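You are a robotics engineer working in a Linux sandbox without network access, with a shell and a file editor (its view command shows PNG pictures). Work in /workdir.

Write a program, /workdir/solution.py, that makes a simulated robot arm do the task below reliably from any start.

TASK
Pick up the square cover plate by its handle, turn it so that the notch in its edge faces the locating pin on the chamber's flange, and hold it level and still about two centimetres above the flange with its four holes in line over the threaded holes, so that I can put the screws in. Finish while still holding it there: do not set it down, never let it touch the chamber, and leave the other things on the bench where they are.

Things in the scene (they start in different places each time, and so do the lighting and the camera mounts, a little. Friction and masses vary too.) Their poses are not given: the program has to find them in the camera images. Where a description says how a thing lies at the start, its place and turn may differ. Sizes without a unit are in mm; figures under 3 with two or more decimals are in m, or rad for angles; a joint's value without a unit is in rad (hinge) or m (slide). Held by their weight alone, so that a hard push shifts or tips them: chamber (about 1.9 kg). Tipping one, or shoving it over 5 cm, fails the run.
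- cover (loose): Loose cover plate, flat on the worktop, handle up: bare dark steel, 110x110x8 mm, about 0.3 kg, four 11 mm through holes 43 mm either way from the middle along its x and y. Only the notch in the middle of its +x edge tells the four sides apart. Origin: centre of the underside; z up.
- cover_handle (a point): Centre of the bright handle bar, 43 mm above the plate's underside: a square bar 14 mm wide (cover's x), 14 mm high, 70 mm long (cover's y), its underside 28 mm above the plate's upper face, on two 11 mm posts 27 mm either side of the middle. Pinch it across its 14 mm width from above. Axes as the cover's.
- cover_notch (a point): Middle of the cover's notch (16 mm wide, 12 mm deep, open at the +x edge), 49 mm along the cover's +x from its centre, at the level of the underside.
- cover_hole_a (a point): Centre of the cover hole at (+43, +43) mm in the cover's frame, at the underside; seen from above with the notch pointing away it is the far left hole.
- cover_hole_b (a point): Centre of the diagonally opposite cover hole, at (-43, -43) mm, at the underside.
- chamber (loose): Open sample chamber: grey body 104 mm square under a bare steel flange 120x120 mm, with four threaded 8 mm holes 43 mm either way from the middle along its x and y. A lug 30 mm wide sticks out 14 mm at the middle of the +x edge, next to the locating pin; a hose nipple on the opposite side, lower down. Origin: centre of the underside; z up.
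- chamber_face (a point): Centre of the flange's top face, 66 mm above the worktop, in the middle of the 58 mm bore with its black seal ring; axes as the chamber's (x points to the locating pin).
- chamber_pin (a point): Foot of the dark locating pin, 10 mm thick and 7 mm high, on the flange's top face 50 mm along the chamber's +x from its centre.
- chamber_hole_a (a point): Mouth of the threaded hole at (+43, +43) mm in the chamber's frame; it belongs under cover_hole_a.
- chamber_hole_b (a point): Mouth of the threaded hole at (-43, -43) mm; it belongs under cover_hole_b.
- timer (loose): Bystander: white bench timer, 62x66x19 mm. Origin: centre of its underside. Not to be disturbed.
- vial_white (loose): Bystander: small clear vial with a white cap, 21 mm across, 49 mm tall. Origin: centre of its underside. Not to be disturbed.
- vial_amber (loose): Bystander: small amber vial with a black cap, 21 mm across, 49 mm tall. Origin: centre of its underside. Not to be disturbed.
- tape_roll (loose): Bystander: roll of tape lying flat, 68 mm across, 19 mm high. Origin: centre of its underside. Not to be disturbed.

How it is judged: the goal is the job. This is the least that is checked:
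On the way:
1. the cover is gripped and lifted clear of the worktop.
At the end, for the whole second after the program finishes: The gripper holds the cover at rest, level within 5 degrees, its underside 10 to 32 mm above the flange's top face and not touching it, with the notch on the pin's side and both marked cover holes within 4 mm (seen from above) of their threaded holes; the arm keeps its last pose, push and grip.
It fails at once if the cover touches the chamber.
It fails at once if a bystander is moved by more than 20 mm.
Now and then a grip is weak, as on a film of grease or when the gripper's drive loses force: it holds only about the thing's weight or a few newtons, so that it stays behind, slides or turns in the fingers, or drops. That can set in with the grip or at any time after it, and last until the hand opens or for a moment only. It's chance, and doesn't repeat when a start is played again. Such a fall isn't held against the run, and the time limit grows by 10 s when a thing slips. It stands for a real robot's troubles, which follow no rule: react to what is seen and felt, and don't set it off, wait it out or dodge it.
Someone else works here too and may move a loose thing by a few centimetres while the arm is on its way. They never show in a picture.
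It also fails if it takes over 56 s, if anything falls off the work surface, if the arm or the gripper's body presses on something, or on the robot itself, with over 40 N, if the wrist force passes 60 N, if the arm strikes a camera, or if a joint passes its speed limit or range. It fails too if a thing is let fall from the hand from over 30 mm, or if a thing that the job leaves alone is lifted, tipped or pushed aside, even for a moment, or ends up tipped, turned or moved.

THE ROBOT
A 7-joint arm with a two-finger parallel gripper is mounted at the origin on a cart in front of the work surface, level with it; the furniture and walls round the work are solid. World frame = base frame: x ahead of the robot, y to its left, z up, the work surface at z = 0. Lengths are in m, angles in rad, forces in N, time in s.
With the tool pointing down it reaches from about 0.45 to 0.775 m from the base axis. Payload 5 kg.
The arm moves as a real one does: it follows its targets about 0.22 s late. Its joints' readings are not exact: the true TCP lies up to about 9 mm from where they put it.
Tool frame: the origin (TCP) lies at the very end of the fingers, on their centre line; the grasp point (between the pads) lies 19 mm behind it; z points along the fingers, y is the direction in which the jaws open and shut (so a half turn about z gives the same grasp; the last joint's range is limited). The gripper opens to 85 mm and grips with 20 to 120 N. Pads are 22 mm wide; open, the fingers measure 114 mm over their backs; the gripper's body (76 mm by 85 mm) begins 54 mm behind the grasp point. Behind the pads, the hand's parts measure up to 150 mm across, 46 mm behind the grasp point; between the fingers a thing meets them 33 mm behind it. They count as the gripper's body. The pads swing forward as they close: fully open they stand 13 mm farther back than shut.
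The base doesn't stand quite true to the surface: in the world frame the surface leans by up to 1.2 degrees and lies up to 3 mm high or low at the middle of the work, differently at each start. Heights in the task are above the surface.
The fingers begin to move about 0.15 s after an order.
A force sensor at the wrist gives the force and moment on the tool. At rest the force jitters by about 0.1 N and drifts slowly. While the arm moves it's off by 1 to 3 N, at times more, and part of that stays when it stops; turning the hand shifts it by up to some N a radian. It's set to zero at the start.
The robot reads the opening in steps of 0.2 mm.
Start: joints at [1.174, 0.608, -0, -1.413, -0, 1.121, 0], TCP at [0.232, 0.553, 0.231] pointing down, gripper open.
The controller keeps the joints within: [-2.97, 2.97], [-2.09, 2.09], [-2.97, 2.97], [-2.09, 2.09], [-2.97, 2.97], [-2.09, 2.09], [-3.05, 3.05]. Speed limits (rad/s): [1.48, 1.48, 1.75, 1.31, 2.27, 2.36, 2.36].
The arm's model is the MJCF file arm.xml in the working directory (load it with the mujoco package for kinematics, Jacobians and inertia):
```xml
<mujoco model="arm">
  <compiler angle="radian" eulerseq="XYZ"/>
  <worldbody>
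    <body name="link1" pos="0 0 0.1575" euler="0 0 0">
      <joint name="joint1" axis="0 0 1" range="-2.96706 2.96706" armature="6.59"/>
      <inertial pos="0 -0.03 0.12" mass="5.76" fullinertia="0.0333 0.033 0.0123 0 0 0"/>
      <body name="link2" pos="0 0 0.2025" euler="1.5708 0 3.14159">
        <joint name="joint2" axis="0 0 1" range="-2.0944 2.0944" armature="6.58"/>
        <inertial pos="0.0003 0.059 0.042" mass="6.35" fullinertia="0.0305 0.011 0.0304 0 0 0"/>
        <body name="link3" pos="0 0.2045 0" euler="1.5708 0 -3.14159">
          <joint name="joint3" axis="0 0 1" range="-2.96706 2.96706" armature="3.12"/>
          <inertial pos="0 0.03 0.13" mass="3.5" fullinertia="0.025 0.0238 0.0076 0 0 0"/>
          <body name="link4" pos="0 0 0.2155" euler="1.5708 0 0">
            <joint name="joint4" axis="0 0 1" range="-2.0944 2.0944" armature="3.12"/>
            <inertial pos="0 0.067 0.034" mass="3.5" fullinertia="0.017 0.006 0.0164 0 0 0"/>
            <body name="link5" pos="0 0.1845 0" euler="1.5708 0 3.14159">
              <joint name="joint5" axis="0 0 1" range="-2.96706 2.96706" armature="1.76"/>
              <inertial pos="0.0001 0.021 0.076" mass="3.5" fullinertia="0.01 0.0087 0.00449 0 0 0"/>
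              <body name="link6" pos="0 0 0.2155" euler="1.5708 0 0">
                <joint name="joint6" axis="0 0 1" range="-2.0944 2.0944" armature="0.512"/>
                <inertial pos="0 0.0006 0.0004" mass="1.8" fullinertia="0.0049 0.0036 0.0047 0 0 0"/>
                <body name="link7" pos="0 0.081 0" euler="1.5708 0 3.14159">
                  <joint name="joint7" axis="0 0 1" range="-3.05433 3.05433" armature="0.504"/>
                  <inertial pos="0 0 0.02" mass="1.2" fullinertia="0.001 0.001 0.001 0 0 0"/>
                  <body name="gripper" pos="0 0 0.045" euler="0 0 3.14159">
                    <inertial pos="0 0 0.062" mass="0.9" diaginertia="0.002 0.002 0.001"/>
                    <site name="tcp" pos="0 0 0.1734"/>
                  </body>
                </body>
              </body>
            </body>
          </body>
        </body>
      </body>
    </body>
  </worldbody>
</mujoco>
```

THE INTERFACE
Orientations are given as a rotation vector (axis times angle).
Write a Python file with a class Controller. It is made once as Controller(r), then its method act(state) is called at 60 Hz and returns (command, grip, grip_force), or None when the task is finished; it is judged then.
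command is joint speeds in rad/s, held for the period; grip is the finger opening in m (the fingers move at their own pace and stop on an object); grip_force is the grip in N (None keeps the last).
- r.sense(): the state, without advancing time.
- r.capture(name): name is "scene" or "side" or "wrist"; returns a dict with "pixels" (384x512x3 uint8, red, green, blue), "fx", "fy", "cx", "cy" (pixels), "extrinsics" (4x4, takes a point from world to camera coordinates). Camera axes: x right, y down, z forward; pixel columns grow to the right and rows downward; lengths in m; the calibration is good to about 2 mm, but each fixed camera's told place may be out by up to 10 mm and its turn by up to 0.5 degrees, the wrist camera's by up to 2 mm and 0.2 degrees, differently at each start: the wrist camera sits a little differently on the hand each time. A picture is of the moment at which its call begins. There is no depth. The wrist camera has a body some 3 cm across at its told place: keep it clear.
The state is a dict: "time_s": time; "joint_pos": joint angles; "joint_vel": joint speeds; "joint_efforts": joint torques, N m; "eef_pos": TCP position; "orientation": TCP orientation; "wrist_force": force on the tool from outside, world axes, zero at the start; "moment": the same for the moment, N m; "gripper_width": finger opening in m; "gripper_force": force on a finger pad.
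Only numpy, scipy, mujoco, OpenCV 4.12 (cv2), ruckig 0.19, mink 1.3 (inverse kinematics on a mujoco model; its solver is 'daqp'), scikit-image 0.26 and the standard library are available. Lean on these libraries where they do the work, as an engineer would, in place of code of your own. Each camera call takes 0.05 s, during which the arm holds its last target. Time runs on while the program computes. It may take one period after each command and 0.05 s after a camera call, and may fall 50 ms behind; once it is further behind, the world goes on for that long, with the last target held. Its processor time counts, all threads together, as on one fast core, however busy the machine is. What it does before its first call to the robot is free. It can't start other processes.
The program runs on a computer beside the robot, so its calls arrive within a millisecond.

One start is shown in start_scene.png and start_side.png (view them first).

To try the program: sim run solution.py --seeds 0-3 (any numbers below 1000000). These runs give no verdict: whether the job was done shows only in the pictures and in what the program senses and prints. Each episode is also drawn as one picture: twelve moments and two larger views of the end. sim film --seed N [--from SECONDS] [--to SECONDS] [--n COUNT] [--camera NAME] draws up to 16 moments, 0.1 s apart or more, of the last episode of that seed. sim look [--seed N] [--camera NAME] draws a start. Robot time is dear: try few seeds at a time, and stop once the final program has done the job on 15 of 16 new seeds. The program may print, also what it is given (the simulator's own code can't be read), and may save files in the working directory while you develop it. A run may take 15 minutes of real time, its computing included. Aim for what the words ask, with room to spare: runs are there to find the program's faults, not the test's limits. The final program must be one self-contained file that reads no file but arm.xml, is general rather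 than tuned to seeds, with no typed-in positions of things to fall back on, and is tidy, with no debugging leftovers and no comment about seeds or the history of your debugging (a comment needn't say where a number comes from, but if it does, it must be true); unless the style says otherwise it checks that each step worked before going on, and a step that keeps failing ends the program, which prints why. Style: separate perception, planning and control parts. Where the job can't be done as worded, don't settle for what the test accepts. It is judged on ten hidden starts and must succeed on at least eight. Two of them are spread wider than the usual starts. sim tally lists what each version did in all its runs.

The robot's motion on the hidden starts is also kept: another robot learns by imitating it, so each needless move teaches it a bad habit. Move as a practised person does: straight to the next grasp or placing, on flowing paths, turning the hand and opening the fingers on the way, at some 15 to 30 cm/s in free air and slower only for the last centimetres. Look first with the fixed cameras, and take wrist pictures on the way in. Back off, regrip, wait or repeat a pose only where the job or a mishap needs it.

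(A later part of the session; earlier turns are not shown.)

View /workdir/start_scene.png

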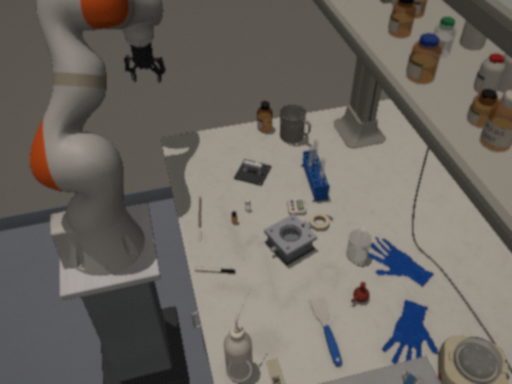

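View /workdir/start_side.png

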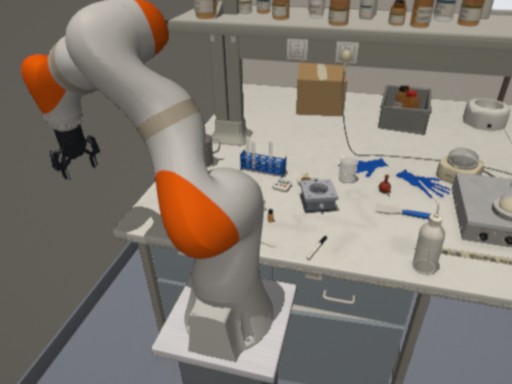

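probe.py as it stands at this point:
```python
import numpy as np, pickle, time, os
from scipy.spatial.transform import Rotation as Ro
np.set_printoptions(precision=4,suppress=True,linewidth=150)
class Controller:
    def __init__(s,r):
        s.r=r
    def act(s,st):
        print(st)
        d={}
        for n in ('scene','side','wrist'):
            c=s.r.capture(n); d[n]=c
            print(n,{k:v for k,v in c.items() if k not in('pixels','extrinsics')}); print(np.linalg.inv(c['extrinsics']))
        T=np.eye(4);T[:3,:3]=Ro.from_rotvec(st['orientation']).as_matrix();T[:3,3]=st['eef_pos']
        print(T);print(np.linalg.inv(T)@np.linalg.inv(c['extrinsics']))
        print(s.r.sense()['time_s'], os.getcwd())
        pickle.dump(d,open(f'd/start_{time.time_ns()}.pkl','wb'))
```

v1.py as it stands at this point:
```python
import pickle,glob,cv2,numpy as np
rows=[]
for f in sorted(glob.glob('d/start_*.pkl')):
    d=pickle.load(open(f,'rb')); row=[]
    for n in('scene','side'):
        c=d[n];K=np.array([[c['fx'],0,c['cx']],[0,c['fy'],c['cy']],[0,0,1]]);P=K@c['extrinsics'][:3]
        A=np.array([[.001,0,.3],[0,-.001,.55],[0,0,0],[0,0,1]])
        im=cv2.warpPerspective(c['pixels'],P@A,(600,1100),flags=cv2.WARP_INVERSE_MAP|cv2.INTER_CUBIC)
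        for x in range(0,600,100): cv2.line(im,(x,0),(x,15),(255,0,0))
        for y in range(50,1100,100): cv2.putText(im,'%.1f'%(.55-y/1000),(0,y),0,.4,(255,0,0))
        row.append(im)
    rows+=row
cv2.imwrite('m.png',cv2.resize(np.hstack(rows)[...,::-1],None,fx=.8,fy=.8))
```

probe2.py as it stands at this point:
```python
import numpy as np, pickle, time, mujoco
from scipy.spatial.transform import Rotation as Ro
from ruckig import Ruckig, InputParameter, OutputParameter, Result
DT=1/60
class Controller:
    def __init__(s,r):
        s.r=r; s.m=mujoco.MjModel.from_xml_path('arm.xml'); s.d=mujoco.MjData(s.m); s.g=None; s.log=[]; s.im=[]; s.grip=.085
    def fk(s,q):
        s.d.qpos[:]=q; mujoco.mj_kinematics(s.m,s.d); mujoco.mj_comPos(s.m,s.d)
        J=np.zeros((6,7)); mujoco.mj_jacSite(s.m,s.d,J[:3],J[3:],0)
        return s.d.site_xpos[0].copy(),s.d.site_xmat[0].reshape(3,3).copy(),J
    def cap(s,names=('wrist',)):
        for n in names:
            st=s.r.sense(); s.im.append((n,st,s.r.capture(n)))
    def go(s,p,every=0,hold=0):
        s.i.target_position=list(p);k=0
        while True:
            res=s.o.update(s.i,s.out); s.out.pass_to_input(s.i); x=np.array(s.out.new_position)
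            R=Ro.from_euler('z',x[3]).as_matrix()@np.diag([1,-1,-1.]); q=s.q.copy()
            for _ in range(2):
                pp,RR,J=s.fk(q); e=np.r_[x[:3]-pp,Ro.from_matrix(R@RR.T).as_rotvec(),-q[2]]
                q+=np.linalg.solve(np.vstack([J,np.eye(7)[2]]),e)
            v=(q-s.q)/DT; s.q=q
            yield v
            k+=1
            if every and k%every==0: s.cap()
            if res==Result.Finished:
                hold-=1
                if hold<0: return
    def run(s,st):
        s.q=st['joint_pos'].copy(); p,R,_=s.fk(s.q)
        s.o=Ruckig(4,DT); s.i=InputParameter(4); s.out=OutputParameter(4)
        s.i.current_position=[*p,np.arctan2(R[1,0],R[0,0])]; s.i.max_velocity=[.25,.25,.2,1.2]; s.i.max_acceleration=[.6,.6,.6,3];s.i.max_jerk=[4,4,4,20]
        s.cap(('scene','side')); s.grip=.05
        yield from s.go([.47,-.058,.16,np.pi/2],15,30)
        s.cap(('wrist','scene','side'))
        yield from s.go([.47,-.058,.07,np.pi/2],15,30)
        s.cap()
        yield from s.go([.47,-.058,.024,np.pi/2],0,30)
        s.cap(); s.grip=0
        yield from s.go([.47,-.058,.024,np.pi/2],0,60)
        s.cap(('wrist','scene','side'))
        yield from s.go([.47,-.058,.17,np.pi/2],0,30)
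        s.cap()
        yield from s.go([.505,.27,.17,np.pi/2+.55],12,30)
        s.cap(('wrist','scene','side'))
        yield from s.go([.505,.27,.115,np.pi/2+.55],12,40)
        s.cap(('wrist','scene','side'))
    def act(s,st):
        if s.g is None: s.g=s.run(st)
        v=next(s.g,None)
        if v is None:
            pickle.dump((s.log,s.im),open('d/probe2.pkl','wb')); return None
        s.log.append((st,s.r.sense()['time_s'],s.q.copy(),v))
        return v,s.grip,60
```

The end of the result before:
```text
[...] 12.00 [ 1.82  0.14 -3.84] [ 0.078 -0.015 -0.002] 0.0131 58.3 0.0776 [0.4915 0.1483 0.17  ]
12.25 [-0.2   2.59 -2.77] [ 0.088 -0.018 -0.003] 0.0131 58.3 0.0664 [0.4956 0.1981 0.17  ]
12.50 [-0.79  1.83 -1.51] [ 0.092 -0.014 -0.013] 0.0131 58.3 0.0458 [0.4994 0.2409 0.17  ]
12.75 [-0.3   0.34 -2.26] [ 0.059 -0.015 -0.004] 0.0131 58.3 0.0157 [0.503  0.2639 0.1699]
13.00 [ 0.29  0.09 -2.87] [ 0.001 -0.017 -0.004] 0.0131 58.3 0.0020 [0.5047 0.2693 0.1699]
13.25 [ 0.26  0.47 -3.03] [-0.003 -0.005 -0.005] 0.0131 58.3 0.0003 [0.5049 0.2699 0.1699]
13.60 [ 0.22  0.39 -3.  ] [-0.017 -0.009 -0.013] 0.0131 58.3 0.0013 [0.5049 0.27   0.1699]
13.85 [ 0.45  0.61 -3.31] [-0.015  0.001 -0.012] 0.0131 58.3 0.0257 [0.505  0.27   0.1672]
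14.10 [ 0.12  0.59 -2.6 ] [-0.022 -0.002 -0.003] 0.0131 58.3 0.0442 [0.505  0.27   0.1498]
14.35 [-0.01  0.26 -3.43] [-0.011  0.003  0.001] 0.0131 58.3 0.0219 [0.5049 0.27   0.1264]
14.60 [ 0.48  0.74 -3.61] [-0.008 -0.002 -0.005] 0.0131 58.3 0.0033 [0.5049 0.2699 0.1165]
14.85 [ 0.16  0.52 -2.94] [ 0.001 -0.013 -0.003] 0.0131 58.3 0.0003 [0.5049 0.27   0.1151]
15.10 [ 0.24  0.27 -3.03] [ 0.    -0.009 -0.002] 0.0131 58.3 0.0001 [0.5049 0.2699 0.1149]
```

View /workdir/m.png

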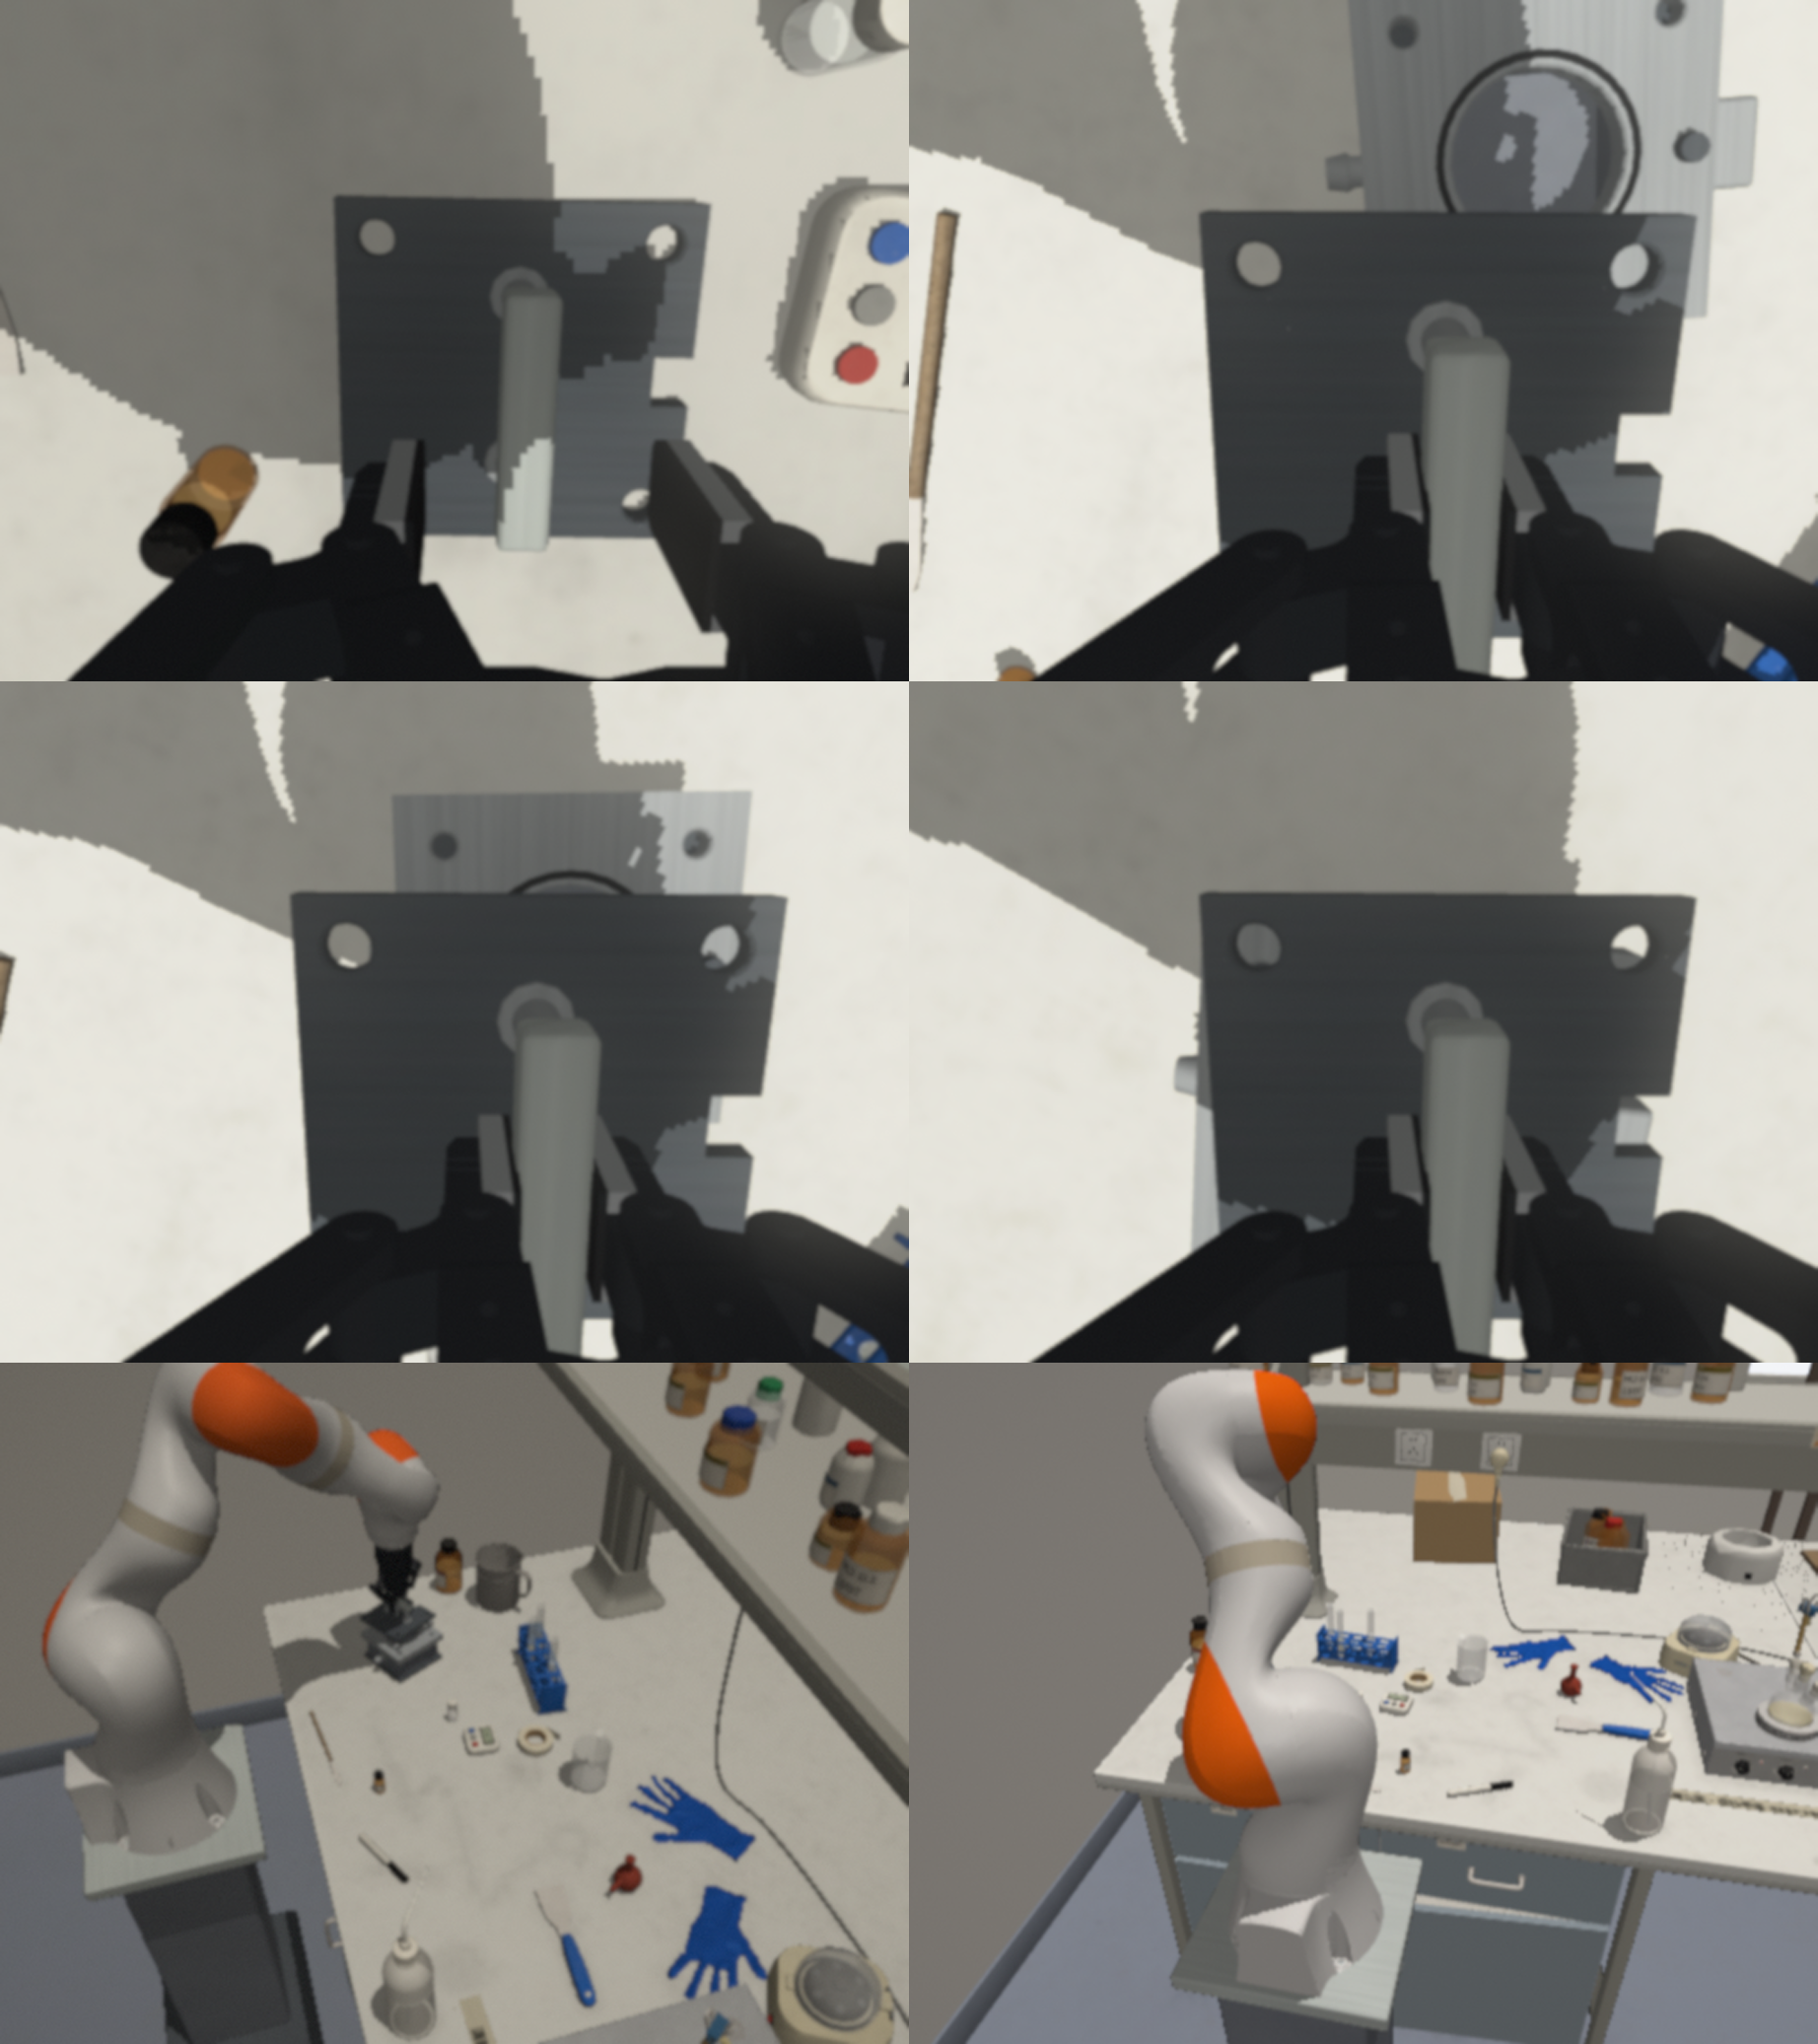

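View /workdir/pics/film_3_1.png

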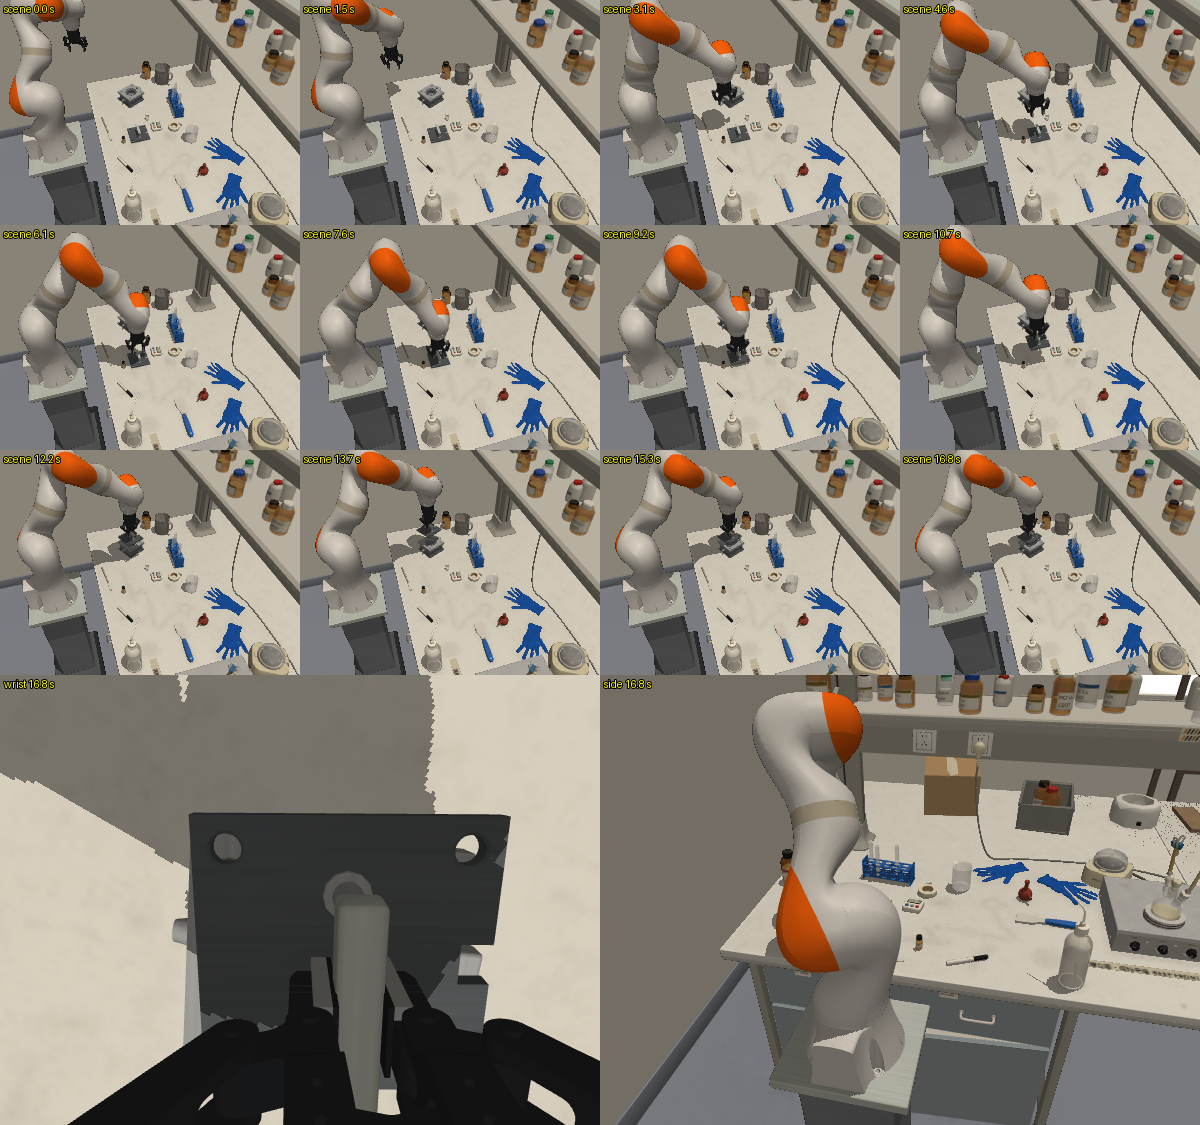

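```bash
cd /workdir; cat > probe.py <<'E'
import pickle, time
class Controller:
    def __init__(s,r): s.r=r
    def act(s,st):
        pickle.dump({n:s.r.capture(n) for n in('scene','side')},open(f'd/start_{time.time_ns()}.pkl','wb'))
E
sim run probe.py --seeds 2-23 | tail -2; cat > v1.py <<'E'
import pickle,glob,cv2,numpy as np
rows=[]
for k,f in enumerate(sorted(glob.glob('d/start_*.pkl'))):
    c=pickle.load(open(f,'rb'))['scene']
    K=np.array([[c['fx'],0,c['cx']],[0,c['fy'],c['cy']],[0,0,1]]);P=K@c['extrinsics'][:3]
    A=np.array([[.002,0,.3],[0,-.002,.55],[0,0,0],[0,0,1]])
    im=cv2.warpPerspective(c['pixels'],P@A,(250,550),flags=cv2.WARP_INVERSE_MAP|cv2.INTER_CUBIC)
    cv2.putText(im,str(k),(0,20),0,.7,(255,0,0),2);rows.append(im)
cv2.imwrite('m.png',np.vstack([np.hstack(rows[i:i+8]) for i in(0,8,16)])[...,::-1])
# flange in the wrist view, rectified
log,im=pickle.load(open('d/probe2.pkl','rb'));o=[]
for k in(8,35,36,37):
    c=im[k][2];K=np.array([[c['fx'],0,c['cx']],[0,c['fy'],c['cy']],[0,0,1]]);P=K@c['extrinsics'][:3]
    A=np.array([[.00025,0,.405],[0,-.00025,.38],[0,0,.066],[0,0,1]])
    o.append(cv2.warpPerspective(c['pixels'],P@A,(800,800),flags=cv2.WARP_INVERSE_MAP|cv2.INTER_CUBIC))
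cv2.imwrite('m2.png',np.vstack([np.hstack(o[:2]),np.hstack(o[2:])])[...,::-1])
E
python v1.py
```

View /workdir/m.png

View /workdir/m2.png

```text
  peaks (forces smoothed over 0.04 s; joint_speed as a share of its limit): {'wrist_N': 0.02, 'joint_speed': 0.0}
22 run
```

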